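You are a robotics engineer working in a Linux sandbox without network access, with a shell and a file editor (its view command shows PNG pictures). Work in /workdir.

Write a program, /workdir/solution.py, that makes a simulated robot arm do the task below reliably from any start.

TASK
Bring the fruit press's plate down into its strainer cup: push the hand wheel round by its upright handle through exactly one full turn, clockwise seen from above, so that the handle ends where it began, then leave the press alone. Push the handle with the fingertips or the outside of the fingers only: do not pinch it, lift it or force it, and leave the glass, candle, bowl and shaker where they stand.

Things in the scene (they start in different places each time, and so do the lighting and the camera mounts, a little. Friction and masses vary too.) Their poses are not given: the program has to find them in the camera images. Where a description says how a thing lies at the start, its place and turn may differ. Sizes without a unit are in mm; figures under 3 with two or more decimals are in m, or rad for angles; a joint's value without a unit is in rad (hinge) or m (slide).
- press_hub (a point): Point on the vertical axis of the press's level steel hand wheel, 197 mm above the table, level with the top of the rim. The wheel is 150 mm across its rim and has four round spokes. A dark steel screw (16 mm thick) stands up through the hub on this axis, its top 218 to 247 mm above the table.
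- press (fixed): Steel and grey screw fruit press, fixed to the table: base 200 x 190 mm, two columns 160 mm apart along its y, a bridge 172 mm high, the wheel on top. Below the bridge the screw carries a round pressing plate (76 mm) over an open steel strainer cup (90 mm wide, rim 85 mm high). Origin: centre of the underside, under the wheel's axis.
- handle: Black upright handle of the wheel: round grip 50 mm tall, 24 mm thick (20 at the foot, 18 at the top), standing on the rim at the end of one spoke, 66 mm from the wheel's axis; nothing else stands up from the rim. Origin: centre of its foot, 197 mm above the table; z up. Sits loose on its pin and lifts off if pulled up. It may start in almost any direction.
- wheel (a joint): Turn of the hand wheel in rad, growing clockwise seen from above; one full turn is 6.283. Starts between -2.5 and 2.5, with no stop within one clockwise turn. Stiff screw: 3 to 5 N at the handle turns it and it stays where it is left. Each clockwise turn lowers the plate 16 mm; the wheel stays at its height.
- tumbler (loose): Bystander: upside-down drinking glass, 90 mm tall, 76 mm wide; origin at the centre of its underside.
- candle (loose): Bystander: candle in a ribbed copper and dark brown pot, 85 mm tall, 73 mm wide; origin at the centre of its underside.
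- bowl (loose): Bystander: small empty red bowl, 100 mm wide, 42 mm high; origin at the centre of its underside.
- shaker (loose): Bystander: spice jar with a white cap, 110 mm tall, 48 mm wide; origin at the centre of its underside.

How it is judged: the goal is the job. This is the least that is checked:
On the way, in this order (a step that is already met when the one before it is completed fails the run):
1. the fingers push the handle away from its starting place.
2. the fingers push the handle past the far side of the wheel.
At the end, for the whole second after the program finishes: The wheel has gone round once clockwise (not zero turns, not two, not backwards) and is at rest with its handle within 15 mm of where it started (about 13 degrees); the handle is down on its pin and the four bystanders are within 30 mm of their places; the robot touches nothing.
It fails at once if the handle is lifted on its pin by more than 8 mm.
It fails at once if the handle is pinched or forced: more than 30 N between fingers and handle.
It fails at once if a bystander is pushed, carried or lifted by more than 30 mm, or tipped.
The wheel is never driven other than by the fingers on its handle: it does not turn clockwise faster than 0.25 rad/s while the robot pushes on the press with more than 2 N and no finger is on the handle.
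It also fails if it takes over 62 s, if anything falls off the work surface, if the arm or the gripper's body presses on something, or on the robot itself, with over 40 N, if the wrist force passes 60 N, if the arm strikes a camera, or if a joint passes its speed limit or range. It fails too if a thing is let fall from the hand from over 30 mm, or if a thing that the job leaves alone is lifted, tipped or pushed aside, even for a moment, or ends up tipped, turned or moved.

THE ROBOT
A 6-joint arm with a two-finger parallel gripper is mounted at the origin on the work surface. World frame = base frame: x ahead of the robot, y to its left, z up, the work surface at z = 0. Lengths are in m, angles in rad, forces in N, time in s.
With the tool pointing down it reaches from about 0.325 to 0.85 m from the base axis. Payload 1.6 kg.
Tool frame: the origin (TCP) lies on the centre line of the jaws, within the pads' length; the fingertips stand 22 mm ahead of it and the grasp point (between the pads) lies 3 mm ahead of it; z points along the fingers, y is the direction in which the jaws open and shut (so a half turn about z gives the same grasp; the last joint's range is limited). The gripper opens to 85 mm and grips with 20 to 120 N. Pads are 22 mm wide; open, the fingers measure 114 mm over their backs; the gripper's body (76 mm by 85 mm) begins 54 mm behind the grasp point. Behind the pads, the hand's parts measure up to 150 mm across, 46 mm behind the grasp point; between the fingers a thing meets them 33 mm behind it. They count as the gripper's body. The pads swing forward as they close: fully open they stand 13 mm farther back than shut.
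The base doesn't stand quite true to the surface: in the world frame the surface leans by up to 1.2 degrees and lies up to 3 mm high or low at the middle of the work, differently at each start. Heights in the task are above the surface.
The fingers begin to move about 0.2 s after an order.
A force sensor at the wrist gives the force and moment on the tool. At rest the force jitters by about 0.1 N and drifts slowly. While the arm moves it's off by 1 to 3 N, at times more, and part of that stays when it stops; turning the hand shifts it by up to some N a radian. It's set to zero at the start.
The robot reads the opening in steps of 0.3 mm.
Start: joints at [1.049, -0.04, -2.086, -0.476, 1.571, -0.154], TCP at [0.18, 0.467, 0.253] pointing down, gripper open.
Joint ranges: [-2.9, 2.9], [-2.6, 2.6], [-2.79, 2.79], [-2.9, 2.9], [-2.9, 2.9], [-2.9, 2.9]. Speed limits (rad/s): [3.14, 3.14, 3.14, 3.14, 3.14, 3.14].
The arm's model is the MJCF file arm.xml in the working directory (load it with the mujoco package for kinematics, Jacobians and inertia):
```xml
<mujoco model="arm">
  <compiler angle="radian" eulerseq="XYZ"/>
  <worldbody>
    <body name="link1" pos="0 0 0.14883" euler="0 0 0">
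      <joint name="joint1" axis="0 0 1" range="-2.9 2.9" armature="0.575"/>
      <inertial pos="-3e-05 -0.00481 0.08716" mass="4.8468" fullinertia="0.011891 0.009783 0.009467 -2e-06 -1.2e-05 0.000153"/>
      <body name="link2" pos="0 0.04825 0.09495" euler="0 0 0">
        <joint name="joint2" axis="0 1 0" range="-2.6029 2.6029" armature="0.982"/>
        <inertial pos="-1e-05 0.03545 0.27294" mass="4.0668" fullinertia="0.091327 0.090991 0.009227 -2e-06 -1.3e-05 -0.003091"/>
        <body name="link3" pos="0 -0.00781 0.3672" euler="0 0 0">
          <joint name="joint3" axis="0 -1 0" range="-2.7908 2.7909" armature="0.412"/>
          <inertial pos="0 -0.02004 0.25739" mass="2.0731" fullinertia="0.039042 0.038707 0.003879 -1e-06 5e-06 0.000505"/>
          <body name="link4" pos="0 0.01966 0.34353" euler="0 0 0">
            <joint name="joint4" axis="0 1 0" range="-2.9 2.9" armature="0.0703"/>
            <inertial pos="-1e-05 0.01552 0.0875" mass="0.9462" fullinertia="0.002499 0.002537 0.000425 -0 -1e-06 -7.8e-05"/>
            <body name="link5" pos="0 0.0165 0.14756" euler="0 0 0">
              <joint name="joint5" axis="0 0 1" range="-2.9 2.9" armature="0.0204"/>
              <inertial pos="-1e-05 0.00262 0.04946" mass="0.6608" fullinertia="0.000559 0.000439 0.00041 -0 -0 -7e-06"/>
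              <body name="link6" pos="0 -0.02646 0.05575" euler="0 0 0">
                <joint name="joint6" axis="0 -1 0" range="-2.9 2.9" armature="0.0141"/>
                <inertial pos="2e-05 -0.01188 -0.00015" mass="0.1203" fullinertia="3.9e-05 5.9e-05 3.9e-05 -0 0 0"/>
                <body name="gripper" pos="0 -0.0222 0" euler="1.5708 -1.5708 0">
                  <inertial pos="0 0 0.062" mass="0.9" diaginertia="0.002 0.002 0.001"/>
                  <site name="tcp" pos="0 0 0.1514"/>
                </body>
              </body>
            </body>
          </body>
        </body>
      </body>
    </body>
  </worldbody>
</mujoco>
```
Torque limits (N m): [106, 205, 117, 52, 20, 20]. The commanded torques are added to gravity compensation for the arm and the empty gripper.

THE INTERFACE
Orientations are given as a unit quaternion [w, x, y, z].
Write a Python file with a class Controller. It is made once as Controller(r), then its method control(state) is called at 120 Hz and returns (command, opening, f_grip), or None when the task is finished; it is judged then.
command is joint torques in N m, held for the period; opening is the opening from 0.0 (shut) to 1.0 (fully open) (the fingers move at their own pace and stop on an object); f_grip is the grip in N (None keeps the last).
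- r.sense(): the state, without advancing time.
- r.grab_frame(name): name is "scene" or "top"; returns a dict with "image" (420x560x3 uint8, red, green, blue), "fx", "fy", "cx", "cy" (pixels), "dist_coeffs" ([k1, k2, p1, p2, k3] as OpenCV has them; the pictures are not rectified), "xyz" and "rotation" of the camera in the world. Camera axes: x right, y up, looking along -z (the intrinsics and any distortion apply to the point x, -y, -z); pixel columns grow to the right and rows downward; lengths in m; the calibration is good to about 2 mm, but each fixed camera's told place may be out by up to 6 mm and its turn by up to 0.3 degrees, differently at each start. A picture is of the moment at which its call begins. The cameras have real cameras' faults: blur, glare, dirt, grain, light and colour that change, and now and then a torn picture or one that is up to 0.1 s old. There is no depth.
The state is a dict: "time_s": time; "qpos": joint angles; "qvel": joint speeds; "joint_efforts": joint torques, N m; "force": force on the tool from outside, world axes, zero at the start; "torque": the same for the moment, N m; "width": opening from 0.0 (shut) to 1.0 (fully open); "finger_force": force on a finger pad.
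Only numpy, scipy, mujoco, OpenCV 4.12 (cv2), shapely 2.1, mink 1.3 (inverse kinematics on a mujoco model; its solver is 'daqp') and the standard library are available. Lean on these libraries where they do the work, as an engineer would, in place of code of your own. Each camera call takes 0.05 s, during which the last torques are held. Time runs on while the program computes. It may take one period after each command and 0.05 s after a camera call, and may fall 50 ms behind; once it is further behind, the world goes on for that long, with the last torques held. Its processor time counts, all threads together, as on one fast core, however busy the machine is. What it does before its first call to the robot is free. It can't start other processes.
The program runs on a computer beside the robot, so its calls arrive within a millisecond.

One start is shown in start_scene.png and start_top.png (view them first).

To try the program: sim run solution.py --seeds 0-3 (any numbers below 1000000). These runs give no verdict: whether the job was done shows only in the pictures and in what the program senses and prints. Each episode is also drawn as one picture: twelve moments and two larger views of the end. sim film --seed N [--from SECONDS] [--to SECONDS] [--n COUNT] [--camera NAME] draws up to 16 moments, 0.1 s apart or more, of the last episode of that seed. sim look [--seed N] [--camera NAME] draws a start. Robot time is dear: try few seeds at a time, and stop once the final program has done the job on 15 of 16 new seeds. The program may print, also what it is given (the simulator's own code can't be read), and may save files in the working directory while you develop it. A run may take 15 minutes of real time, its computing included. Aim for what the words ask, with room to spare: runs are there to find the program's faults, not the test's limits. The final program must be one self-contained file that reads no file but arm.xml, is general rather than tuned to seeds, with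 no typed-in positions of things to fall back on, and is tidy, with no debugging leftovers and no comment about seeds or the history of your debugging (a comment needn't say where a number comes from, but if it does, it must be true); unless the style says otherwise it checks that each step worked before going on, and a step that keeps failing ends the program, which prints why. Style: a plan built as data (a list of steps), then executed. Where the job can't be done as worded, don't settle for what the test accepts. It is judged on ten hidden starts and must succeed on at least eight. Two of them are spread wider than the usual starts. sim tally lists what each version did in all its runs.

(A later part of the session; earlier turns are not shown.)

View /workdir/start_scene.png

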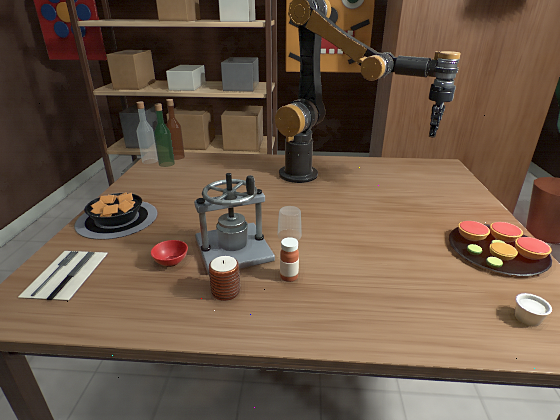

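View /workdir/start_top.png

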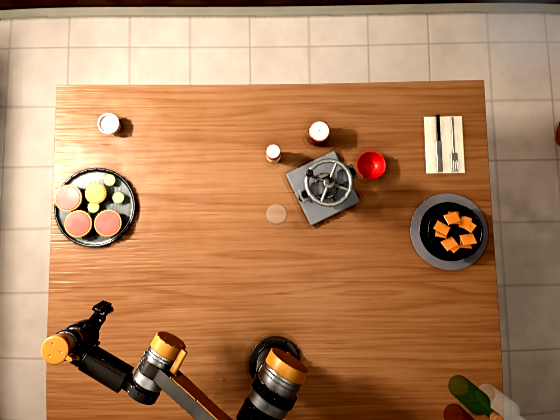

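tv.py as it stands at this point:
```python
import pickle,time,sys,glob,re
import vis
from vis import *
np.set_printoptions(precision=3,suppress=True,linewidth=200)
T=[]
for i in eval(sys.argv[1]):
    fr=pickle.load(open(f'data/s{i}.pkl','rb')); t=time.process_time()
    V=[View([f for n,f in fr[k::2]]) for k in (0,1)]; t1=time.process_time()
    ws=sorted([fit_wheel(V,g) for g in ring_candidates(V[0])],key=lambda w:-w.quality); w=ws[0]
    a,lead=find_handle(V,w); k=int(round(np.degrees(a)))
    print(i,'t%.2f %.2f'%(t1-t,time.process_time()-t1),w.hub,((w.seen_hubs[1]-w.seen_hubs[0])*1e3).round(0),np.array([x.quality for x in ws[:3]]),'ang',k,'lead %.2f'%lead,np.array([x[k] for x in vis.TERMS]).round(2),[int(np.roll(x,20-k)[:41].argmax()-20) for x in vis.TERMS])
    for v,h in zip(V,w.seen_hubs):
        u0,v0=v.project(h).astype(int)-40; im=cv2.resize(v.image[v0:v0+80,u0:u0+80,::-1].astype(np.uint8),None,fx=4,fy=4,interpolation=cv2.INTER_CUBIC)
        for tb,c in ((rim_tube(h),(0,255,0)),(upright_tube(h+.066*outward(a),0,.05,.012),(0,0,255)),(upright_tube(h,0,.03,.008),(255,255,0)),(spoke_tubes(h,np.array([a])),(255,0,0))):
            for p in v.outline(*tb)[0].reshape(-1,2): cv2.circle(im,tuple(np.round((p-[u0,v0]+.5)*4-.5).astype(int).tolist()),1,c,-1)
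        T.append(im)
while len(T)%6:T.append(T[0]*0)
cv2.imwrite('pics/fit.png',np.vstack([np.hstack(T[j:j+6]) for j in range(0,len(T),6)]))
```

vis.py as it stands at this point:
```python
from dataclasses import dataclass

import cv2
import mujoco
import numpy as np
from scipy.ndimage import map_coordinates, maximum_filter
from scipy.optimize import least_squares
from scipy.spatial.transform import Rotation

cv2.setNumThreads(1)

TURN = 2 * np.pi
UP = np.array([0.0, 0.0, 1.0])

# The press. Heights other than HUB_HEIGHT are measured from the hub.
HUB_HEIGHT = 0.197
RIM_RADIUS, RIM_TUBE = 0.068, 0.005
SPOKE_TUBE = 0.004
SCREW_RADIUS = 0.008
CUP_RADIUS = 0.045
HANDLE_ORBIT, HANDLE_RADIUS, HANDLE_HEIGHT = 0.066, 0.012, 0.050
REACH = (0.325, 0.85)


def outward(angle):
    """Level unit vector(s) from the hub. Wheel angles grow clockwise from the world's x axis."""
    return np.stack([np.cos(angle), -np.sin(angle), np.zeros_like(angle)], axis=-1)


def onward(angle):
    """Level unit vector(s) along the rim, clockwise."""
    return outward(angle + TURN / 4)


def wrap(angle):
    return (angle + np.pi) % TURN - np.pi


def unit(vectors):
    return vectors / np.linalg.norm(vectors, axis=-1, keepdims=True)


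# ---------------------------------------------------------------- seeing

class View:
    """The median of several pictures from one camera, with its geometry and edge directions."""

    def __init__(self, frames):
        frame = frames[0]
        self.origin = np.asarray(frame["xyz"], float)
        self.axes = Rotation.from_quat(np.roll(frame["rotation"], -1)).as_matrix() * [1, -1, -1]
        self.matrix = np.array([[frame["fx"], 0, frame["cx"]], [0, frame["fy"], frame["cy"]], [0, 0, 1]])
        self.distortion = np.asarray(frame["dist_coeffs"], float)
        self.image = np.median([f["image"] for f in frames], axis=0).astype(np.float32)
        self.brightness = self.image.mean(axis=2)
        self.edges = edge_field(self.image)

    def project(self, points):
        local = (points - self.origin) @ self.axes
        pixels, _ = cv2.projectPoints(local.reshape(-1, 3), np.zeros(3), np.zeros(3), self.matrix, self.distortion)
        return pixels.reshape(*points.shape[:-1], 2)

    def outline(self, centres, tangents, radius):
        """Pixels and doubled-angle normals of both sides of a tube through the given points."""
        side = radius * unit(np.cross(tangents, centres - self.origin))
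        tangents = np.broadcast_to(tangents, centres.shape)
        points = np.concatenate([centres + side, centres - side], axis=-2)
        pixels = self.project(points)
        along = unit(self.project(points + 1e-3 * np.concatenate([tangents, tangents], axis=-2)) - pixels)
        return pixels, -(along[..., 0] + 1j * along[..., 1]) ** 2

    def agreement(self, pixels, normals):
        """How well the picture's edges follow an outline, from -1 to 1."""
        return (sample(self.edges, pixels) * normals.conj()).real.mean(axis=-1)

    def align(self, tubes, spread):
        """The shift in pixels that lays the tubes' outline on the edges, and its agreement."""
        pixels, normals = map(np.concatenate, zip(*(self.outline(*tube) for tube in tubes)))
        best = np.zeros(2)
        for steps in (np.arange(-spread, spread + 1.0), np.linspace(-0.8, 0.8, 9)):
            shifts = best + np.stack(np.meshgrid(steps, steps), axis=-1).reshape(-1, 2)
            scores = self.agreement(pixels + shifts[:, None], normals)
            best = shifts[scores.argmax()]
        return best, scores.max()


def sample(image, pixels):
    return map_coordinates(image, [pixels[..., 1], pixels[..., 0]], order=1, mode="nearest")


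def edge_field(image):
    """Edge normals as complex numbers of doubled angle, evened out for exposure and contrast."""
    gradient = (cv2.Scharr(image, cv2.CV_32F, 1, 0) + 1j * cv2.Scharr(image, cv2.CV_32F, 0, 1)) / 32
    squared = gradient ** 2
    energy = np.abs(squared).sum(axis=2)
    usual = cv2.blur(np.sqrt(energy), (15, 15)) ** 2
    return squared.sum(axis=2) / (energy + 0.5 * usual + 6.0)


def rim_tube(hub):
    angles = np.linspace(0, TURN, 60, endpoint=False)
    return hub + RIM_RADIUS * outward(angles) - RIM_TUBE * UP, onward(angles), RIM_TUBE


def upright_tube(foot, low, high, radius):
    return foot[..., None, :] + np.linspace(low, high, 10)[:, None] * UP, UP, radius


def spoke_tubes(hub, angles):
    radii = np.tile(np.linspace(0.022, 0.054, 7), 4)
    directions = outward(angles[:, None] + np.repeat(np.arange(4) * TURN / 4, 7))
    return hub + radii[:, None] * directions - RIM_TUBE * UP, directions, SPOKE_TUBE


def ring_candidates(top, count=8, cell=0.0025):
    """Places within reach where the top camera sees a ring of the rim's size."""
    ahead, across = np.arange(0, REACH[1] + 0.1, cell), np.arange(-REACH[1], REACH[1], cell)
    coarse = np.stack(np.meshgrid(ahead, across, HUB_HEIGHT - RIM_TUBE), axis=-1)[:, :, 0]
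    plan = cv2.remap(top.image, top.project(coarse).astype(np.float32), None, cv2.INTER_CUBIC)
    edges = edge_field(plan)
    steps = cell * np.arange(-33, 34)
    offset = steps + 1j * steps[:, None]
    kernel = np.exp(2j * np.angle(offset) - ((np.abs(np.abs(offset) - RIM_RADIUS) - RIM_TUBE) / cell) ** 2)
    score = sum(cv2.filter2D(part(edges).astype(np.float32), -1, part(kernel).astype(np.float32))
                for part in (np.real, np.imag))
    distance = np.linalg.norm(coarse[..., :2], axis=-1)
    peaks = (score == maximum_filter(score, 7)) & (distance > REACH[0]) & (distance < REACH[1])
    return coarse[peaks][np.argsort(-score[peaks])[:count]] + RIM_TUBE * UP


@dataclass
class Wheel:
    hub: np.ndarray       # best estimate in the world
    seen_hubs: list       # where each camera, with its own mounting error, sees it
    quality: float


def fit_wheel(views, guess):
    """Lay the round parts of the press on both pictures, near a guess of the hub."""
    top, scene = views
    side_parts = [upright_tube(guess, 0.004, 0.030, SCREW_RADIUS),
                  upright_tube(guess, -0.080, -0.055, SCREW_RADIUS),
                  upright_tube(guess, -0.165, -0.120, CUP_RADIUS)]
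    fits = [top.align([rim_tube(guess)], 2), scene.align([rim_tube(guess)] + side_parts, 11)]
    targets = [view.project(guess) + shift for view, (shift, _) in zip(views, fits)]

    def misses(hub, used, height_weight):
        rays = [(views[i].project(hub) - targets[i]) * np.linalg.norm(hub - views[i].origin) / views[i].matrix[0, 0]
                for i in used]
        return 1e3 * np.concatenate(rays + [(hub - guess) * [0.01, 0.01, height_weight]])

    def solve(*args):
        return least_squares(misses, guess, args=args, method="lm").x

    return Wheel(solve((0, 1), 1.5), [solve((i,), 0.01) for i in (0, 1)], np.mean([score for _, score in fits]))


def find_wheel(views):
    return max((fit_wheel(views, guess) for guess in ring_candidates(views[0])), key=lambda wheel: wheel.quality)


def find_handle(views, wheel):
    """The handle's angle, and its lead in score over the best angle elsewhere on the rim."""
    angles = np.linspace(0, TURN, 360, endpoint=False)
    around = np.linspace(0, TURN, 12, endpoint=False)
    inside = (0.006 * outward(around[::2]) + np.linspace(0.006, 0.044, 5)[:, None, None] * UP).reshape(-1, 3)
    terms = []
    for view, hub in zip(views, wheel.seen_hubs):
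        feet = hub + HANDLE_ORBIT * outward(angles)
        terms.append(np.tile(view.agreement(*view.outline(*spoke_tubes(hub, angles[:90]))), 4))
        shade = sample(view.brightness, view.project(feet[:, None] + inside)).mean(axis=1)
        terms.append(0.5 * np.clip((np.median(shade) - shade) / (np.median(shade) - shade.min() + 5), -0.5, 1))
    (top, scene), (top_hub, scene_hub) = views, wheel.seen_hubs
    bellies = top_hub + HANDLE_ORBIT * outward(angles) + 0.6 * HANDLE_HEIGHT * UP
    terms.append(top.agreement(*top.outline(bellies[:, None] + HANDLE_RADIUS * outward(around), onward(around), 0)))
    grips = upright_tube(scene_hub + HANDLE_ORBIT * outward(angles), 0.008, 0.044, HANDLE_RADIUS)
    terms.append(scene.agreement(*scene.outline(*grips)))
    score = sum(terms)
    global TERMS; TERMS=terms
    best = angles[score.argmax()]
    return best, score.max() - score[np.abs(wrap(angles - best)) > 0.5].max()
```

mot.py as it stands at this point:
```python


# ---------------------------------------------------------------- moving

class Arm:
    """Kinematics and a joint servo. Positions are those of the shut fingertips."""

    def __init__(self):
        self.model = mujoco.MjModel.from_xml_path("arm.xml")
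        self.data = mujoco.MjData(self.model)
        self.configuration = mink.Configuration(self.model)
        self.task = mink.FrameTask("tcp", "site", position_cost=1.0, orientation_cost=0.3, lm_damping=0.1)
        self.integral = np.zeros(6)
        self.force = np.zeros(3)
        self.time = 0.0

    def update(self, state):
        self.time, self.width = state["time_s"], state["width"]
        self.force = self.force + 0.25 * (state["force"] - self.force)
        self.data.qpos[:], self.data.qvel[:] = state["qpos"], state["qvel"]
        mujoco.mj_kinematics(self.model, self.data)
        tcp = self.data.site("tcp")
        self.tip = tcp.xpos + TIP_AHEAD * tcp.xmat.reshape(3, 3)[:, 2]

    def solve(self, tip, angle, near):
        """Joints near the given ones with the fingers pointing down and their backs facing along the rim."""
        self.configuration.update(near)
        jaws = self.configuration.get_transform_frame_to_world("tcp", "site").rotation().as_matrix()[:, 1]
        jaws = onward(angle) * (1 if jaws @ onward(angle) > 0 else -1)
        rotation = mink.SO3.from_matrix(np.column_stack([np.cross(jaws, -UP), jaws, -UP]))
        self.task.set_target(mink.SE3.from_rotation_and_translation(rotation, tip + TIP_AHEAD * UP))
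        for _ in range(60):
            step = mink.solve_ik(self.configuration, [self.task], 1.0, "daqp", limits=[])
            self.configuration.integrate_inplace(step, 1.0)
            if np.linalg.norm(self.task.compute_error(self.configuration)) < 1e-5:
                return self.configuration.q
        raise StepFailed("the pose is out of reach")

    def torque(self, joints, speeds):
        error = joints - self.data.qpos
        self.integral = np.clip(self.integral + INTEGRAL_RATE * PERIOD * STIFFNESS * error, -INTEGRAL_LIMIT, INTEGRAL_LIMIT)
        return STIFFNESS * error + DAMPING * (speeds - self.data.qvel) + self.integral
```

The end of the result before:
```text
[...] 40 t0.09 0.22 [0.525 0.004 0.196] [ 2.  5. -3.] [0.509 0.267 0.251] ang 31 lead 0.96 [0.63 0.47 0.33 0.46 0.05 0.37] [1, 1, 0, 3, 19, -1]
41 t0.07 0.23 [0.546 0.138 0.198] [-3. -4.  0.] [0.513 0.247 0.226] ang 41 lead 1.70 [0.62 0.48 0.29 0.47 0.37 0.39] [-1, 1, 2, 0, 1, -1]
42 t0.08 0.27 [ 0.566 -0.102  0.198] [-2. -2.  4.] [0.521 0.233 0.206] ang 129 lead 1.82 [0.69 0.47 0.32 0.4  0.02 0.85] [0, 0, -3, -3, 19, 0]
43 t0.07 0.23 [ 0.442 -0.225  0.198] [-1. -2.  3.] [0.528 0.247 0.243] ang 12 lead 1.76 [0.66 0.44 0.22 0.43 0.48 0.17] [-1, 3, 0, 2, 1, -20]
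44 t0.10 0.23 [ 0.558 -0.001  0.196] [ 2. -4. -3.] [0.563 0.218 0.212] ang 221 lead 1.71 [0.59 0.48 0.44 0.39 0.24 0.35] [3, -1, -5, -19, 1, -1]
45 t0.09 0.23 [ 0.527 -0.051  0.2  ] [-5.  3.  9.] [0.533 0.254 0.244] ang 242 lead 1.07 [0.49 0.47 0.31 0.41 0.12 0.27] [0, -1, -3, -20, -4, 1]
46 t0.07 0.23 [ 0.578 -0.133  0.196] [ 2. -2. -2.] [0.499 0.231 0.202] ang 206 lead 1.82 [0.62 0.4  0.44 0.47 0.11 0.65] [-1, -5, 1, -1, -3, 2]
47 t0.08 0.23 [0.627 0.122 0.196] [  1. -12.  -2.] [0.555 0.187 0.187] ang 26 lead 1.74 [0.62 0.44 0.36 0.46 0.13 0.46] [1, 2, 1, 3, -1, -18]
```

```bash
cd /workdir; python tv.py '[30,40,45,24,29,18,37,22,36,43,44,20]' >/dev/null
```

View /workdir/pics/fit.png

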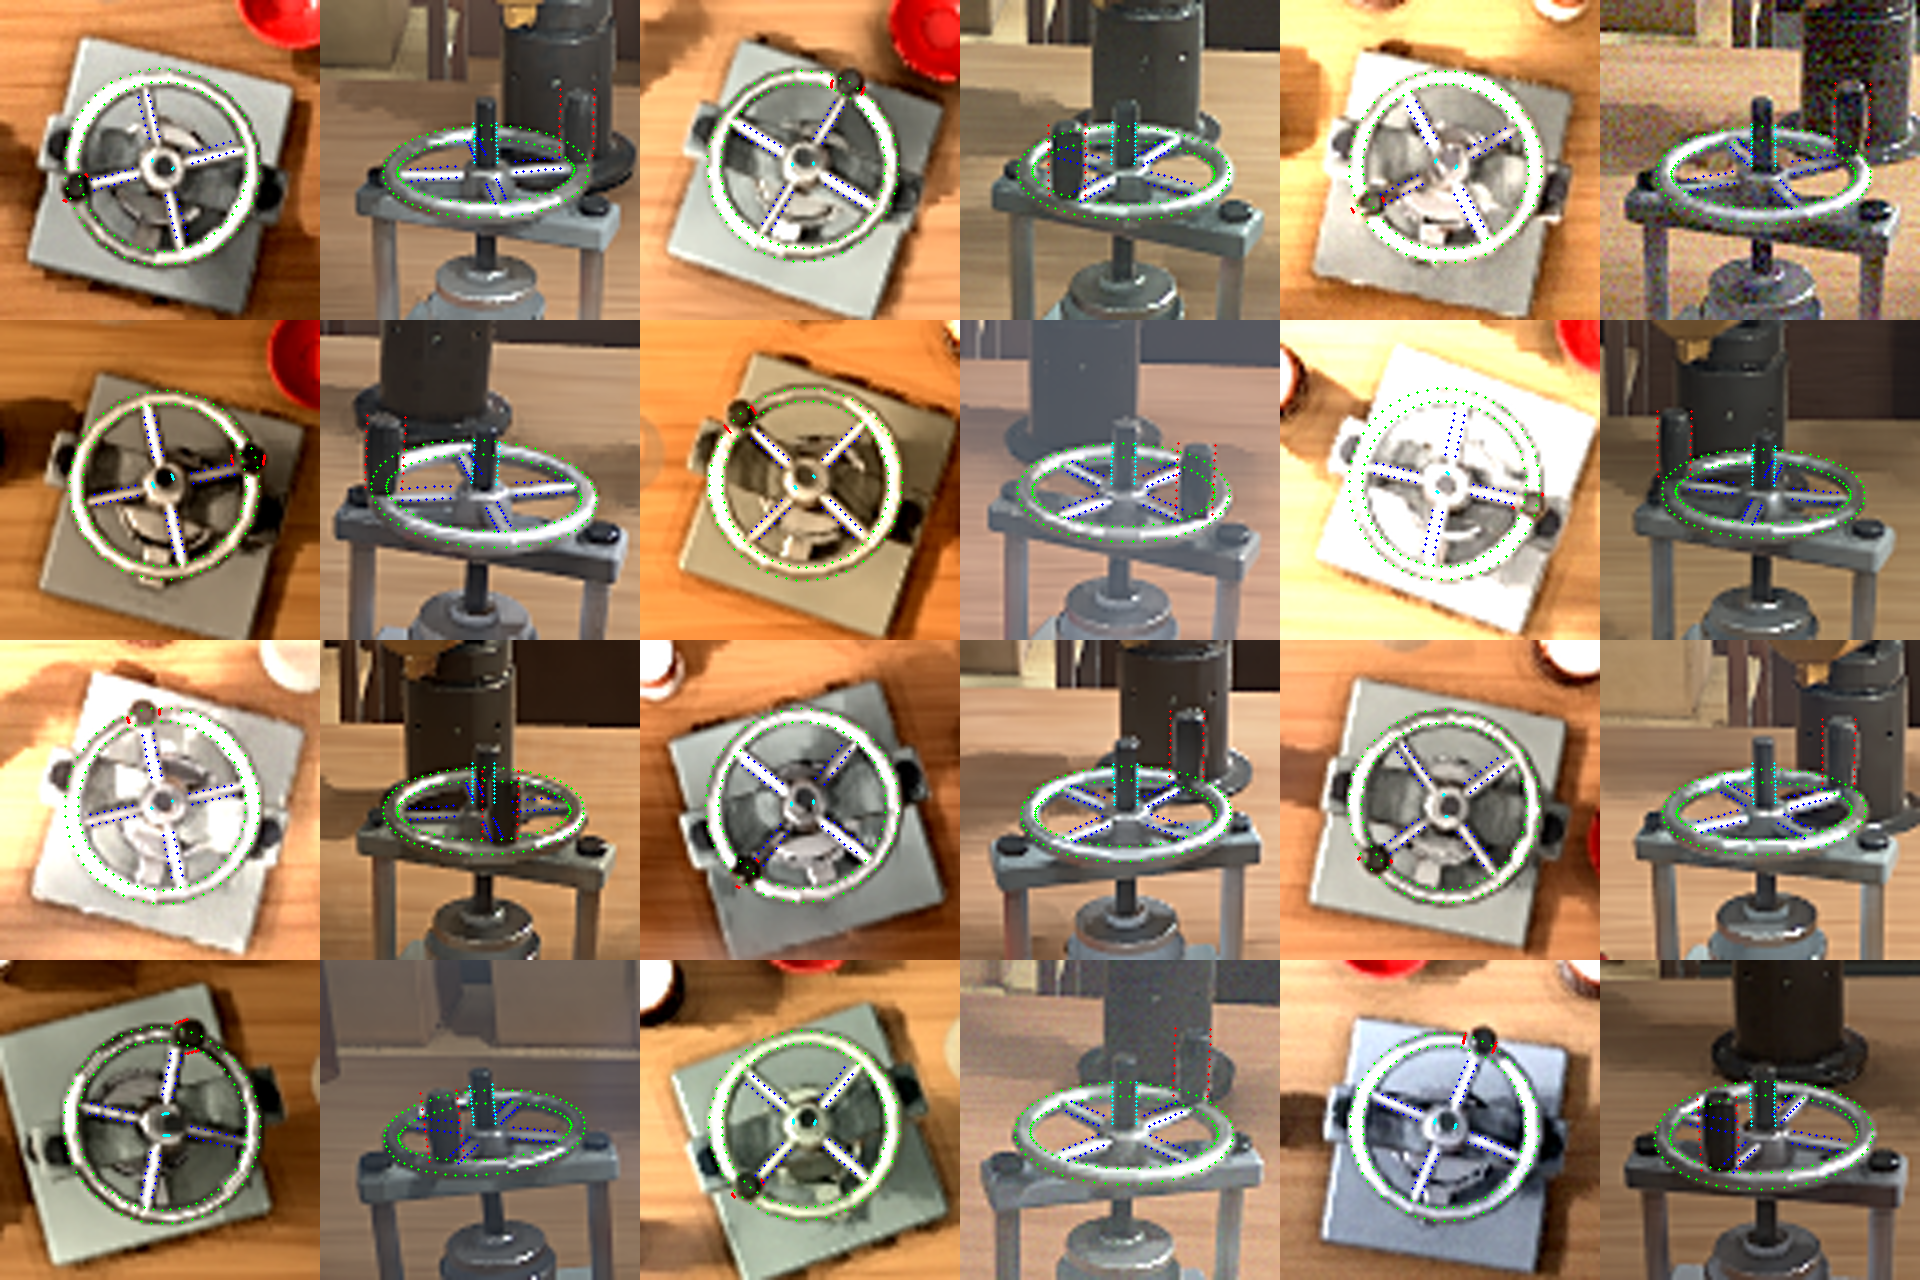

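```bash
cd /workdir; cat > solution.py <<'E'
"""Push a fruit press's hand wheel through one clockwise turn with the back of the shut fingers.

A model of the wheel is fitted to both cameras' pictures. The hand points down and turns with the
wheel, so the handle always meets the flat back of a finger. The wrist can't make a whole turn, so
the turn is split into strokes. The last stroke ends where the fingers first felt the handle.
"""
from dataclasses import dataclass
from typing import NamedTuple

import cv2
import mink
import mujoco
import numpy as np
from scipy.ndimage import map_coordinates, maximum_filter
from scipy.optimize import least_squares
from scipy.spatial.transform import Rotation

cv2.setNumThreads(1)

TURN = 2 * np.pi
UP = np.array([0.0, 0.0, 1.0])

# The press. Heights other than HUB_HEIGHT are measured from the hub.
HUB_HEIGHT = 0.197
RIM_RADIUS, RIM_TUBE, SPOKE_TUBE = 0.068, 0.005, 0.004
SCREW_RADIUS, CUP_RADIUS = 0.008, 0.045
HANDLE_ORBIT, HANDLE_RADIUS, HANDLE_HEIGHT = 0.066, 0.012, 0.050

# The robot.
PERIOD = 1 / 120
REACH = (0.325, 0.85)
TIP_AHEAD = 0.022
WRIST_RANGE = 2.75
GRIP = 20.0
STIFFNESS = np.array([1400.0, 2000.0, 1100.0, 250.0, 80.0, 30.0])
DAMPING = np.array([60.0, 95.0, 42.0, 7.0, 2.0, 1.2])
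INTEGRAL_RATE = 3.0
INTEGRAL_LIMIT = np.array([8.0, 10.0, 8.0, 3.0, 2.0, 1.0])
TRAVEL_SPEEDS = np.array([0.6, 0.6, 0.6, 1.0, 1.0, 1.15])

# Gaps from the handle's axis back to the middle of the fingers, and fingertip heights over the rim.
CONTACT_GAP, CLEAR_GAP, GAP_TOLERANCE = 0.022, 0.046, 0.016
PUSH_HEIGHT, CLEAR_HEIGHT = 0.022, 0.085
PUSH_SINK = 0.003  # sinking during a stroke makes friction hold the handle down on its pin
FREE_SPEED, PUSH_SPEED, TOUCH_SPEED = 0.06, 0.035, 0.015

# Checks.
TOUCH_FORCE, RELEASE_FORCE, FORCE_LIMIT = 1.8, 1.0, 16.0
MIN_WHEEL_QUALITY, MIN_HANDLE_LEAD = 0.22, 0.5
ANGLE_TOLERANCE = np.radians(6)
PICTURES_PER_VIEW = 5
MAX_FAILURES = 4


class StepFailed(Exception):
    """A step's check did not hold."""


def outward(angle):
    """Level unit vector(s) from the hub. Wheel angles grow clockwise from the world's x axis."""
    return np.stack([np.cos(angle), -np.sin(angle), np.zeros_like(angle)], axis=-1)


def onward(angle):
    """Level unit vector(s) along the rim, clockwise."""
    return outward(angle + TURN / 4)


def wrap(angle):
    return (angle + np.pi) % TURN - np.pi


def unit(vectors):
    return vectors / np.linalg.norm(vectors, axis=-1, keepdims=True)


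def ease(share):
    """Minimum-jerk progress."""
    return share ** 3 * (10 - 15 * share + 6 * share ** 2)


# ------------------------------------------------------------------ seeing

def sample(image, pixels):
    return map_coordinates(image, [pixels[..., 1], pixels[..., 0]], order=1, mode="nearest")


def edge_field(image):
    """Edge normals as complex numbers of doubled angle, evened out for exposure and contrast."""
    gradient = (cv2.Scharr(image, cv2.CV_32F, 1, 0) + 1j * cv2.Scharr(image, cv2.CV_32F, 0, 1)) / 32
    squared = gradient ** 2
    energy = np.abs(squared).sum(axis=2)
    usual = cv2.blur(np.sqrt(energy), (15, 15)) ** 2
    return squared.sum(axis=2) / (energy + 0.5 * usual + 6.0)


class View:
    """The median of several pictures from one camera, with its geometry and edge directions."""

    def __init__(self, frames):
        frame = frames[0]
        self.origin = np.asarray(frame["xyz"], float)
        self.axes = Rotation.from_quat(np.roll(frame["rotation"], -1)).as_matrix() * [1, -1, -1]
        self.matrix = np.array([[frame["fx"], 0, frame["cx"]], [0, frame["fy"], frame["cy"]], [0, 0, 1]])
        self.distortion = np.asarray(frame["dist_coeffs"], float)
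        self.image = np.median([f["image"] for f in frames], axis=0).astype(np.float32)
        self.brightness = self.image.mean(axis=2)
        self.edges = edge_field(self.image)

    def project(self, points):
        local = ((points - self.origin) @ self.axes).reshape(-1, 3)
        pixels, _ = cv2.projectPoints(local, np.zeros(3), np.zeros(3), self.matrix, self.distortion)
        return pixels.reshape(*points.shape[:-1], 2)

    def miss(self, point, pixel):
        """How far a point lies beside a pixel's ray, in m."""
        return (self.project(point) - pixel) * np.linalg.norm(point - self.origin) / self.matrix[0, 0]

    def outline(self, centres, tangents, radius):
        """Pixels and doubled-angle normals of both sides of a tube through the given points."""
        tangents = np.broadcast_to(tangents, centres.shape)
        side = radius * unit(np.cross(tangents, centres - self.origin))
        points = np.concatenate([centres + side, centres - side], axis=-2)
        pixels = self.project(points)
        along = unit(self.project(points + 1e-3 * np.concatenate([tangents, tangents], axis=-2)) - pixels)
        return pixels, -(along[..., 0] + 1j * along[..., 1]) ** 2

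    def agreement(self, pixels, normals):
        """How well the picture's edges follow an outline, from -1 to 1."""
        return (sample(self.edges, pixels) * normals.conj()).real.mean(axis=-1)

    def match(self, tube):
        return self.agreement(*self.outline(*tube))

    def align(self, tubes, spread):
        """The shift in pixels that lays the tubes' outline on the edges, and its agreement."""
        pixels, normals = map(np.concatenate, zip(*(self.outline(*tube) for tube in tubes)))
        best = np.zeros(2)
        for steps in (np.arange(-spread, spread + 1.0), np.linspace(-0.8, 0.8, 9)):
            shifts = best + np.stack(np.meshgrid(steps, steps), axis=-1).reshape(-1, 2)
            scores = self.agreement(pixels + shifts[:, None], normals)
            best = shifts[scores.argmax()]
        return best, scores.max()

    def darkness(self, clusters):
        """For each cluster of points: near 1 for the darkest, 0 for a typical one."""
        shade = sample(self.brightness, self.project(clusters)).mean(axis=1)
        return np.clip((np.median(shade) - shade) / (np.median(shade) - shade.min() + 5), -0.5, 1)


def rim_tube(hub):
    angles = np.linspace(0, TURN, 60, endpoint=False)
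    return hub + RIM_RADIUS * outward(angles) - RIM_TUBE * UP, onward(angles), RIM_TUBE


def upright_tube(foot, low, high, radius):
    return foot[..., None, :] + np.linspace(low, high, 10)[:, None] * UP, UP, radius


def spoke_tubes(hub, angles):
    radii = np.tile(np.linspace(0.022, 0.054, 7), 4)
    directions = outward(angles[:, None] + np.repeat(np.arange(4) * TURN / 4, 7))
    return hub + radii[:, None] * directions - RIM_TUBE * UP, directions, SPOKE_TUBE


def ring_candidates(top, count=12, cell=0.0025):
    """Places within reach where the top camera sees a ring of the rim's size."""
    ahead, across = np.arange(0, REACH[1] + 0.1, cell), np.arange(-REACH[1], REACH[1], cell)
    grid = np.stack(np.meshgrid(ahead, across, HUB_HEIGHT - RIM_TUBE), axis=-1)[:, :, 0]
    edges = edge_field(cv2.remap(top.image, top.project(grid).astype(np.float32), None, cv2.INTER_CUBIC))
    steps = cell * np.arange(-33, 34)
    offset = steps + 1j * steps[:, None]
    off_outline = np.abs(np.abs(offset) - RIM_RADIUS) - RIM_TUBE
    kernel = np.exp(2j * np.angle(offset) - (off_outline / cell) ** 2)
    score = sum(cv2.filter2D(part(edges).astype(np.float32), -1, part(kernel).astype(np.float32))
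                for part in (np.real, np.imag))
    distance = np.linalg.norm(grid[..., :2], axis=-1)
    peaks = (score == maximum_filter(score, 7)) & (distance > REACH[0]) & (distance < REACH[1])
    return grid[peaks][np.argsort(-score[peaks])[:count]] + RIM_TUBE * UP


@dataclass
class Wheel:
    hub: np.ndarray  # best estimate in the world
    top_hub: np.ndarray  # where each camera, with its own mounting error, sees it
    scene_hub: np.ndarray
    quality: float


class Handle(NamedTuple):
    angle: float
    score: float
    lead: float  # over the best score elsewhere on the rim


def fit_wheel(top, scene, guess):
    """Lay the round parts of the press on both pictures, near a guess of the hub."""
    side_parts = [upright_tube(guess, 0.004, 0.030, SCREW_RADIUS),
                  upright_tube(guess, -0.080, -0.055, SCREW_RADIUS),
                  upright_tube(guess, -0.165, -0.120, CUP_RADIUS)]
    top_shift, top_score = top.align([rim_tube(guess)], 2)
    scene_shift, scene_score = scene.align([rim_tube(guess)] + side_parts, 11)
    rays = [(top, top.project(guess) + top_shift), (scene, scene.project(guess) + scene_shift)]

    def locate(used, height_weight=0.01):
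        def misses(hub):
            prior = (hub - guess) * [0.01, 0.01, height_weight]
            return 1e3 * np.concatenate([view.miss(hub, pixel) for view, pixel in used] + [prior])
        return least_squares(misses, guess, method="lm").x

    return Wheel(locate(rays, 1.5), locate(rays[:1]), locate(rays[1:]), (top_score + scene_score) / 2)


def find_handle(top, scene, wheel):
    """The angle at which there are four spokes and a dark, round upright at the end of one."""
    angles = np.linspace(0, TURN, 360, endpoint=False)
    around = np.linspace(0, TURN, 12, endpoint=False)
    heights = np.linspace(0.12, 0.88, 5) * HANDLE_HEIGHT
    core = (HANDLE_RADIUS / 2 * outward(around[::2]) + heights[:, None, None] * UP).reshape(-1, 3)
    belly = HANDLE_RADIUS * outward(around) + 0.6 * HANDLE_HEIGHT * UP
    top_feet = wheel.top_hub + HANDLE_ORBIT * outward(angles)
    scene_feet = wheel.scene_hub + HANDLE_ORBIT * outward(angles)
    quarter = angles[:len(angles) // 4]
    spokes = top.match(spoke_tubes(wheel.top_hub, quarter)) + scene.match(spoke_tubes(wheel.scene_hub, quarter))
    score = (np.tile(spokes, 4)
             + top.darkness(top_feet[:, None] + core)
             + 0.4 * scene.darkness(scene_feet[:, None] + core)
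             + top.match((top_feet[:, None] + belly, onward(around), 0.0))
             + scene.match(upright_tube(scene_feet, heights[0], heights[-1], HANDLE_RADIUS)))
    best = angles[score.argmax()]
    return Handle(best, score.max(), score.max() - score[np.abs(wrap(angles - best)) > 0.5].max())


def find_wheel(top, scene):
    """The ring that looks most like the press, spokes and handle included."""
    wheels = sorted((fit_wheel(top, scene, guess) for guess in ring_candidates(top)), key=lambda w: -w.quality)
    wheels = [wheel for wheel in wheels[:3] if wheel.quality > MIN_WHEEL_QUALITY]
    if not wheels:
        raise StepFailed("the wheel can't be made out in the pictures")
    return max(wheels, key=lambda wheel: wheel.quality + 0.15 * find_handle(top, scene, wheel).score)


# ------------------------------------------------------------------ moving

class Arm:
    """Kinematics and a joint servo. Positions are those of the shut fingertips."""

    def __init__(self):
        self.model = mujoco.MjModel.from_xml_path("arm.xml")
        self.configuration = mink.Configuration(self.model)
        self.task = mink.FrameTask("tcp", "site", position_cost=1.0, orientation_cost=0.3, lm_damping=0.1)
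        self.force, self.integral = np.zeros(3), np.zeros(6)
        self.time = self.width = self.joints = self.speeds = None
        self.target = self.last_target = None

    def update(self, state):
        self.time, self.width = state["time_s"], state["width"]
        self.joints, self.speeds = np.array(state["qpos"]), np.array(state["qvel"])
        self.force = self.force + 0.25 * (state["force"] - self.force)

    def hand(self, joints):
        """The fingertips' place and the jaws' direction."""
        self.configuration.update(joints)
        tcp = self.configuration.get_transform_frame_to_world("tcp", "site").as_matrix()
        return tcp[:3, 3] + TIP_AHEAD * tcp[:3, 2], tcp[:3, 1]

    def solve(self, tip, facing, near):
        """Joints near the given ones, with the fingers down and the back of either one facing as given."""
        jaws = unit(facing * [1, 1, 0]) * np.copysign(1, self.hand(near)[1] @ facing)
        rotation = mink.SO3.from_matrix(np.column_stack([np.cross(jaws, -UP), jaws, -UP]))
        self.task.set_target(mink.SE3.from_rotation_and_translation(rotation, tip + TIP_AHEAD * UP))
        for _ in range(60):
            step = mink.solve_ik(self.configuration, [self.task], 1.0, "daqp", limits=[])
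            self.configuration.integrate_inplace(step, 1.0)
            if np.linalg.norm(self.task.compute_error(self.configuration)) < 1e-5:
                return self.configuration.q
        raise StepFailed("the pose is out of reach")

    def torque(self):
        """PID towards the target; without a target the arm rests on its gravity compensation."""
        previous = self.target if self.last_target is None else self.last_target
        self.last_target = self.target
        if self.target is None:
            self.integral = np.zeros(6)
            return np.zeros(6)
        spring = STIFFNESS * (self.target - self.joints)
        self.integral = np.clip(self.integral + INTEGRAL_RATE * PERIOD * spring, -INTEGRAL_LIMIT, INTEGRAL_LIMIT)
        return spring + self.integral + DAMPING * ((self.target - previous) / PERIOD - self.speeds)


def ticks(duration):
    """The share of the duration that has passed, for each control period."""
    return np.linspace(0, 1, max(round(duration / PERIOD), 1) + 1)[1:]


# ------------------------------------------------------------------ the plan

class Pose(NamedTuple):
    """The fingertips, a gap behind a handle that stands at the angle, at a height over the rim."""
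    angle: float
    gap: float
    height: float

    def tip(self, hub):
        return hub + HANDLE_ORBIT * outward(self.angle) - self.gap * onward(self.angle) + self.height * UP


class Step(NamedTuple):
    action: str  # names a method of Controller
    arguments: tuple = ()


GET_READY = [Step("park"), Step("check_shut"), Step("survey")]
WITHDRAW = [Step("back_off"), Step("rise")]
FINISH = [Step("park"), Step("inspect")]


def stroke(start, end):
    return [Step("hover", (start,)), Step("lower"), Step("touch"), Step("push", (end,)), Step("release"), Step("rise")]


class Controller:
    """Runs the plan. Each action yields once per control period and may return further steps."""

    def __init__(self, r):
        self.robot = r
        self.arm = Arm()
        self.arm.update(r.sense())
        self.arm.target = self.arm.joints
        tip, jaws = self.arm.hand(self.arm.joints)
        tip[2] = max(tip[2], HUB_HEIGHT + CLEAR_HEIGHT)
        self.parked = self.arm.solve(tip, jaws, self.arm.joints)
        self.wheel = None
        self.goal = None  # the handle's final angle; angles here are not wrapped
        self.pushed_to = None  # the angle that the handle should have by now
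        self.felt_handle = False
        self.pose = None  # set while the hand is at the wheel
        self.push_force = None
        self.run = self.execute(GET_READY)

    def control(self, state):
        self.arm.update(state)
        try:
            next(self.run)
        except StopIteration:
            return None
        return self.arm.torque(), 0.0, GRIP

    def execute(self, plan):
        """After a failed step: withdraw, look again and plan the rest of the turn afresh."""
        failures = 0
        while plan:
            step, *plan = plan
            try:
                further = yield from getattr(self, step.action)(*step.arguments)
                plan = (further or []) + plan
            except StepFailed as failure:
                failures += 1
                print(f"Step '{step.action}' failed at {self.arm.time:.1f} s: {failure}.")
                if step in WITHDRAW:
                    print("Giving up: the hand can't leave the wheel safely.")
                    plan = []
                elif failures >= MAX_FAILURES:
                    print(f"Giving up after {failures} failed steps.")
                    plan = WITHDRAW
                else:
                    plan = WITHDRAW + GET_READY

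    # Actions.

    def park(self):
        """Go where the arm hides the press from neither camera."""
        yield from self.travel(self.parked)

    def check_shut(self):
        for _ in ticks(2.0):
            if self.arm.width < 0.03:
                return
            yield
        raise StepFailed("the fingers don't shut")

    def survey(self):
        """Find the wheel and its handle, and plan the strokes that remain."""
        angle = yield from self.look()
        if self.goal is None:
            self.goal = angle + TURN
        steps = []
        if self.goal - angle > ANGLE_TOLERANCE:
            while angle < self.goal:
                end = self.stroke_end(angle)
                steps += stroke(angle, end)
                angle = end
        return steps + FINISH

    def hover(self, angle):
        pose = Pose(angle, CLEAR_GAP, CLEAR_HEIGHT)
        yield from self.travel(self.wound_back(pose))
        self.pose = pose

    def lower(self):
        yield from self.glide(self.pose._replace(height=PUSH_HEIGHT), FREE_SPEED, FORCE_LIMIT / 2)

    def touch(self):
        """Creep up to the handle. The first touch corrects the cameras' idea of where the wheel is."""
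        start, free = self.pose, self.arm.force
        direction = onward(start.angle)
        distance = start.gap - CONTACT_GAP + GAP_TOLERANCE
        for share in ticks(distance / TOUCH_SPEED):
            self.aim(start._replace(gap=start.gap - share * distance))
            yield
            self.check_force(free)
            if (free - self.arm.force) @ direction > TOUCH_FORCE:
                break
        else:
            raise StepFailed("the handle was not felt")
        tip, _ = self.arm.hand(self.arm.joints)
        offset = (tip - start._replace(gap=CONTACT_GAP).tip(self.wheel.hub)) @ direction
        if offset < -GAP_TOLERANCE:
            raise StepFailed("something was felt well short of the handle")
        if not self.felt_handle:
            self.felt_handle = True
            self.wheel.hub = self.wheel.hub + offset * direction
            self.pose = self.pose._replace(gap=self.pose.gap + offset)

    def push(self, angle):
        forces = []
        for _ in self.follow(Pose(angle, CONTACT_GAP, PUSH_HEIGHT - PUSH_SINK), PUSH_SPEED):
            self.pushed_to = self.pose.angle
            forces.append(self.arm.force)
            yield
        self.push_force = np.mean(forces[-len(ticks(0.5)):], axis=0)
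        yield from self.settle()

    def release(self):
        """The force falls on backing off only if the handle was on the fingers to the stroke's end."""
        yield from self.back_off()
        if (self.arm.force - self.push_force) @ onward(self.pose.angle) < RELEASE_FORCE:
            raise StepFailed("the handle had slipped off the fingers")

    def back_off(self):
        if self.pose is not None:
            yield from self.glide(self.pose._replace(gap=CLEAR_GAP), FREE_SPEED, 1.5 * FORCE_LIMIT)

    def rise(self):
        if self.pose is not None:
            yield from self.glide(self.pose._replace(height=CLEAR_HEIGHT), FREE_SPEED, 1.5 * FORCE_LIMIT)
            self.pose = None

    def inspect(self):
        error = (yield from self.look()) - self.goal
        result = f"the wheel has turned {np.degrees(TURN + error):.0f} degrees clockwise"
        if abs(error) > ANGLE_TOLERANCE:
            raise StepFailed(result)
        print(f"Done: {result}.")

    # What the actions are made of.

    def look(self):
        """The handle's angle, on the turn nearest to where it was last pushed."""
        self.arm.target = None  # the servo doesn't run while pictures are taken and worked on
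        yield
        self.arm.target = self.arm.joints
        top, scene = (View([self.robot.grab_frame(name) for _ in range(PICTURES_PER_VIEW)])
                      for name in ("top", "scene"))
        wheel = self.wheel if self.felt_handle else find_wheel(top, scene)
        handle = find_handle(top, scene, wheel)
        if handle.lead < MIN_HANDLE_LEAD:
            raise StepFailed("the handle can't be made out in the pictures")
        near = 0.0 if self.pushed_to is None else self.pushed_to
        self.wheel, self.pushed_to = wheel, near + wrap(handle.angle - near)
        return self.pushed_to

    def joints_at(self, pose, near):
        return self.arm.solve(pose.tip(self.wheel.hub), onward(pose.angle), near)

    def wound_back(self, pose):
        """Joints for the pose that leave the wrist the most room to turn clockwise."""
        joints = self.joints_at(pose, self.parked)
        joints[5] = (joints[5] + WRIST_RANGE) % np.pi - WRIST_RANGE
        return joints

    def stroke_end(self, start):
        """How far towards the goal the wrist can follow the wheel."""
        joints, end = self.wound_back(Pose(start, CLEAR_GAP, CLEAR_HEIGHT)), start
        for angle in np.append(np.arange(start, self.goal, 0.1), self.goal):
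            joints = self.joints_at(Pose(angle, CONTACT_GAP, PUSH_HEIGHT), joints)
            if joints[5] > WRIST_RANGE:
                break
            end = angle
        return end

    def aim(self, pose):
        self.arm.target = self.joints_at(pose, self.arm.target)
        self.pose = pose

    def travel(self, joints):
        """A move in joint space, above the handle's top."""
        start, free = self.arm.target, self.arm.force
        for share in ticks(max(0.7, np.max(np.abs(joints - start) / TRAVEL_SPEEDS))):
            self.arm.target = start + ease(share) * (joints - start)
            yield
            self.check_force(free, 1.5 * FORCE_LIMIT)
        yield from self.settle()

    def follow(self, pose, speed, force_limit=FORCE_LIMIT):
        """A move in the wheel's coordinates, at the given mean speed."""
        start, free = np.array(self.pose), self.arm.force
        change = np.array(pose) - start
        for share in ticks(max(0.7, np.linalg.norm(change * [HANDLE_ORBIT, 1, 1]) / speed)):
            self.aim(Pose(*(start + ease(share) * change)))
            yield
            self.check_force(free, force_limit)

    def glide(self, pose, speed, force_limit):
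        yield from self.follow(pose, speed, force_limit)
        yield from self.settle()

    def settle(self):
        for _ in ticks(0.15):
            yield
        miss = np.linalg.norm(self.arm.hand(self.arm.joints)[0] - self.arm.hand(self.arm.target)[0])
        if miss > 0.008:
            raise StepFailed(f"the fingertips stopped {1e3 * miss:.0f} mm from their target")

    def check_force(self, reference, limit=FORCE_LIMIT):
        force = np.linalg.norm(self.arm.force - reference)
        if force > limit:
            raise StepFailed(f"the hand met a force of {force:.0f} N")
E
cat > dev_tail.py <<'E'

_Base=Controller
INJECT=None
class Controller(_Base):
    def look(s):
        first=s.wheel is None
        a=yield from _Base.look(s)
        if first and INJECT is not None: s.wheel.hub=s.wheel.hub+INJECT[0]*outward(a)+INJECT[1]*onward(a)+INJECT[2]*UP
        print('look t=%.1f'%s.arm.time,s.wheel.hub.round(3),round(np.degrees(a)));return a
    def touch(s):
        h=s.wheel.hub; s.f0=s.arm.force
        yield from _Base.touch(s)
        print(' touch off %.1f'%(1e3*(s.arm.hand(s.arm.joints)[0]-s.pose._replace(gap=CONTACT_GAP).tip(h))@onward(s.pose.angle)),end='')
    def push(s,a):
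        F=[];Z=[];a0=s.pose.angle
        for _ in _Base.push(s,a):
            F.append(s.arm.force-s.f0);Z.append(s.arm.hand(s.arm.joints)[0][2]);yield
        F=np.array(F);Z=np.array(Z)
        print(' push %.0f deg maxF %.1f Fz %.1f..%.1f tiprise %.1f q6 %.2f'%(np.degrees(a-a0),np.linalg.norm(F,axis=1).max(),F[:,2].min(),F[:,2].max(),1e3*(Z-np.minimum.accumulate(Z)).max(),s.arm.joints[5]),end='')
    def release(s):
        yield from _Base.release(s)
        print(' drop %.1f bias %.1f'%((s.arm.force-s.push_force)@onward(s.pose.angle),np.linalg.norm(s.arm.force-s.f0)))
E
cat solution.py dev_tail.py > dev.py; sim run dev.py --seeds 9,11,30,43
```

```text
seed 9: ran (33.2 s, 0.44 s of it while the program computed)
  peaks (forces smoothed over 0.04 s; joint_speed as a share of its limit): {'wrist_N': 7.39, 'joint_speed': 0.69}
  printed:
    look t=0.9 [ 0.687 -0.017  0.198] 120
     touch off 0.4 push 218 deg maxF 8.9 Fz -1.6..4.1 tiprise 0.2 q6 2.69 drop 2.9 bias 2.6
     touch off -0.0 push 142 deg maxF 6.8 Fz -1.0..3.5 tiprise 0.7 q6 1.86 drop 4.0 bias 2.4
    look t=31.4 [ 0.686 -0.016  0.198] 480
    Done: the wheel has turned 360 degrees clockwise.
seed 11: ran (42.13 s, 0.67 s of it while the program computed)
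  peaks (forces smoothed over 0.04 s; joint_speed as a share of its limit): {'wrist_N': 6.92, 'joint_speed': 0.69}
  printed:
    Step 'survey' failed at 0.9 s: the handle can't be made out in the pictures.
    look t=2.5 [ 0.528 -0.072  0.196] 31
     touch off -8.9 push 143 deg maxF 7.6 Fz -1.4..4.6 tiprise 0.5 q6 2.69 drop 3.0 bias 1.8
     touch off -0.0 push 172 deg maxF 7.3 Fz -1.3..3.5 tiprise 0.9 q6 2.72 drop 5.0 bias 2.1
     touch off 0.3 push 45 deg maxF 8.3 Fz -0.6..2.9 tiprise 0.2 q6 0.28 drop 5.0 bias 0.5
    look t=40.3 [ 0.533 -0.064  0.196] 392
    Done: the wheel has turned 361 degrees clockwise.
seed 30: ran (32.9 s, 0.45 s of it while the program computed)
  peaks (forces smoothed over 0.04 s; joint_speed as a share of its limit): {'wrist_N': 6.5, 'joint_speed': 0.69}
  printed:
    look t=0.9 [ 0.458 -0.04   0.196] -104
     touch off 1.2 push 281 deg maxF 8.7 Fz -1.7..4.8 tiprise 0.9 q6 2.73 drop 3.0 bias 1.0
     touch off 0.3 push 79 deg maxF 5.8 Fz -1.0..3.4 tiprise 1.3 q6 1.19 drop 3.4 bias 1.2
    look t=31.1 [ 0.459 -0.04   0.196] 256
    Done: the wheel has turned 360 degrees clockwise.
seed 43: ran (42.28 s, 0.44 s of it while the program computed)
  peaks (forces smoothed over 0.04 s; joint_speed as a share of its limit): {'wrist_N': 10.63, 'joint_speed': 0.69}
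  printed:
    look t=0.9 [ 0.442 -0.225  0.198] 12
     touch off -3.6 push 183 deg maxF 7.2 Fz -1.9..4.3 tiprise 1.3 q6 2.69 drop 3.2 bias 1.7
     touch off -0.1 push 172 deg maxF 11.6 Fz -1.5..5.1 tiprise 1.4 q6 2.74 drop 3.6 bias 1.5
     touch off 0.7 push 5 deg maxF 5.3 Fz 0.3..3.6 tiprise 0.0 q6 -0.33 drop 3.7 bias 0.3
    look t=40.5 [ 0.443 -0.222  0.198] 371
    Done: the wheel has turned 359 degrees clockwise.
seed 9 drawn, picture: /workdir/pics/film_57_9.png
seed 11 drawn, picture: /workdir/pics/film_57_11.png
seed 30 drawn, picture: /workdir/pics/film_57_30.png
seed 43 drawn, picture: /workdir/pics/film_57_43.png
4 run
```

View /workdir/pics/film_57_9.png

```bash
cd /workdir; cat > ts.py <<'E'
import pickle,sys
from solution import *
from multiprocessing import Pool
def run(T,S):
    t,s=View(T),View(S)
    try: w=find_wheel(t,s)
    except StepFailed: return None
    return w,find_handle(t,s,w)
def wash(fs,g,o,rng): return [dict(f,image=np.clip(cv2.GaussianBlur(f['image'].astype(np.float32),(0,0),.6)*g+o+rng.normal(0,5,f['image'].shape),0,255).astype(np.uint8)) for f in fs]
def one(i):
    fr=pickle.load(open(f'data/s{i}.pkl','rb'));T=[f for n,f in fr[::2]];S=[f for n,f in fr[1::2]];rng=np.random.default_rng(i)
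    w,h=run(T,S);out=f'{i} q{w.quality:.2f} l{h.lead:.1f} |'
    m=T[0]['image'][120:260,180:380].mean()
    cases=[(wash(T,150/m,110,rng),S),(wash(T,150/m,150,rng),S),(T,wash(S,1.3,100,rng))]
    if i==11: cases+=[([f],S) for f in T]
    for c in cases:
        r=run(*c)
        if r is None: out+=' none |';continue
        d=1e3*np.linalg.norm(r[0].hub-w.hub);a=np.degrees(wrap(r[1].angle-h.angle))
        out+=f" {'REJ' if r[1].lead<MIN_HANDLE_LEAD else 'BAD' if d>6 or abs(a)>7 else 'ok '} {d:.0f}mm {a:.0f}d q{r[0].quality:.2f} s{r[1].score:.1f} l{r[1].lead:.1f} |"
    return out
if __name__=='__main__':
    o=Pool(4).map(one,range(48));print('\n'.join(x for x in o if any(k in x for k in('BAD','REJ','none'))or x.startswith('11 ')));s=''.join(o);print({k:s.count(k) for k in('ok ','BAD','REJ','none')},'min lead',min(float(x.split()[2][1:]) for x in o))
E
OMP_NUM_THREADS=1 python ts.py
```

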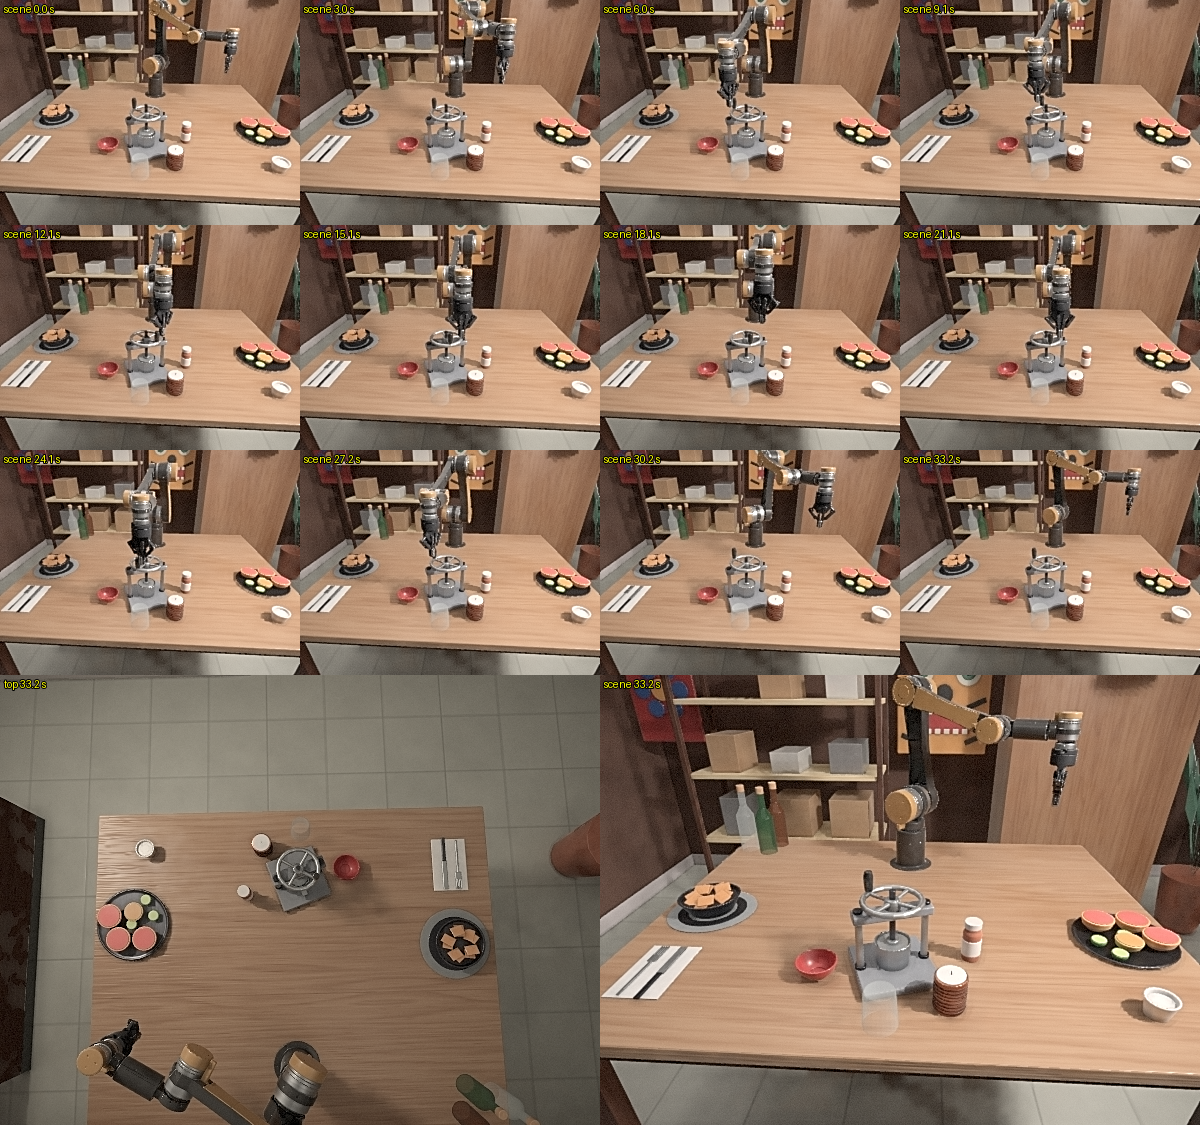

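```text
0 q0.51 l1.7 | REJ 572mm -29d q0.26 s1.3 l0.3 | REJ 571mm -30d q0.27 s1.3 l0.4 | ok  0mm 0d q0.47 s2.5 l1.6 |
1 q0.53 l2.2 | ok  1mm 0d q0.44 s2.7 l2.2 | BAD 703mm -162d q0.26 s1.5 l0.6 | ok  0mm 0d q0.53 s2.9 l2.3 |
6 q0.58 l2.1 | ok  0mm 0d q0.42 s3.1 l1.9 | REJ 19mm 0d q0.34 s1.4 l0.0 | ok  0mm 0d q0.54 s3.2 l2.2 |
8 q0.51 l2.8 | ok  1mm 2d q0.36 s3.0 l2.5 | REJ 704mm 31d q0.27 s1.5 l0.4 | ok  2mm 1d q0.42 s2.9 l2.4 |
10 q0.53 l2.3 | ok  1mm 0d q0.44 s2.7 l2.4 | BAD 435mm 52d q0.27 s1.4 l0.5 | ok  0mm 0d q0.52 s2.7 l2.5 |
11 q0.33 l2.2 | REJ 493mm 109d q0.25 s1.6 l0.1 | REJ 494mm 110d q0.27 s1.6 l0.2 | ok  0mm 0d q0.31 s3.1 l2.3 | REJ 494mm 109d q0.27 s1.6 l0.2 | ok  1mm 0d q0.46 s3.1 l2.1 | REJ 494mm 112d q0.26 s1.7 l0.4 | ok  0mm 0d q0.37 s3.1 l2.3 | ok  1mm 0d q0.37 s3.0 l2.0 |
12 q0.55 l2.8 | ok  2mm 1d q0.41 s3.2 l2.7 | REJ 735mm -132d q0.26 s1.4 l0.3 | ok  0mm 0d q0.40 s2.9 l2.4 |
13 q0.56 l2.5 | REJ 729mm -152d q0.29 s1.5 l0.4 | REJ 729mm -152d q0.31 s1.5 l0.3 | ok  0mm 0d q0.45 s2.9 l2.3 |
14 q0.55 l2.2 | ok  0mm 0d q0.42 s2.8 l2.0 | REJ 428mm 3d q0.26 s1.1 l0.2 | ok  0mm -1d q0.50 s3.1 l2.3 |
15 q0.56 l2.3 | ok  1mm 0d q0.45 s3.0 l2.0 | REJ 638mm -10d q0.24 s1.0 l0.0 | ok  0mm 0d q0.55 s3.5 l2.3 |
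18 q0.40 l1.7 | REJ 592mm -115d q0.31 s1.5 l0.4 | REJ 592mm -115d q0.33 s1.5 l0.4 | ok  0mm -1d q0.39 s2.7 l1.7 |
20 q0.56 l1.7 | ok  0mm -1d q0.40 s2.6 l1.8 | BAD 575mm -58d q0.25 s1.8 l0.6 | ok  0mm 0d q0.56 s3.0 l1.9 |
22 q0.54 l2.0 | ok  0mm 0d q0.38 s2.6 l1.9 | BAD 552mm 160d q0.28 s1.6 l0.6 | ok  1mm 0d q0.49 s2.5 l1.9 |
23 q0.54 l1.9 | ok  0mm 0d q0.41 s2.5 l1.8 | REJ 684mm 133d q0.28 s1.6 l0.4 | ok  0mm 0d q0.52 s2.8 l2.1 |
25 q0.51 l2.3 | ok  1mm 0d q0.42 s3.3 l2.4 | REJ 465mm 67d q0.28 s1.2 l0.1 | ok  1mm 0d q0.52 s3.3 l2.4 |
26 q0.53 l2.1 | ok  1mm 0d q0.40 s3.0 l2.0 | REJ 561mm -91d q0.27 s1.5 l0.5 | ok  0mm 0d q0.52 s3.1 l2.1 |
30 q0.54 l1.0 | ok  0mm 0d q0.41 s2.5 l1.1 | REJ 518mm 90d q0.26 s1.3 l0.2 | ok  0mm 0d q0.51 s2.6 l1.0 |
35 q0.55 l2.1 | ok  1mm 0d q0.45 s3.0 l1.8 | BAD 632mm 63d q0.24 s1.9 l0.7 | ok  0mm 0d q0.47 s3.1 l1.9 |
36 q0.52 l2.4 | ok  0mm 0d q0.44 s3.0 l2.5 | BAD 508mm 101d q0.27 s1.6 l0.6 | ok  0mm 0d q0.48 s2.8 l2.2 |
37 q0.48 l1.5 | ok  1mm 0d q0.39 s2.5 l1.5 | BAD 593mm 20d q0.34 s1.6 l0.5 | ok  2mm 1d q0.48 s2.8 l1.4 |
39 q0.57 l2.9 | ok  0mm 0d q0.37 s3.3 l2.3 | REJ 651mm -169d q0.23 s1.1 l0.0 | ok  0mm 0d q0.56 s3.7 l2.9 |
40 q0.51 l1.7 | ok  0mm 0d q0.41 s2.4 l1.4 | BAD 575mm -23d q0.29 s1.8 l0.8 | ok  1mm 1d q0.47 s2.9 l1.9 |
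41 q0.51 l2.0 | ok  1mm 0d q0.37 s2.6 l1.8 | BAD 726mm -75d q0.26 s1.8 l0.7 | ok  0mm -1d q0.51 s3.0 l2.1 |
45 q0.53 l1.6 | ok  0mm 0d q0.38 s2.3 l1.4 | REJ 518mm -102d q0.28 s1.5 l0.3 | ok  0mm 0d q0.52 s2.4 l1.5 |
{'ok ': 119, 'BAD': 9, 'REJ': 21, 'none': 0} min lead 1.0
```

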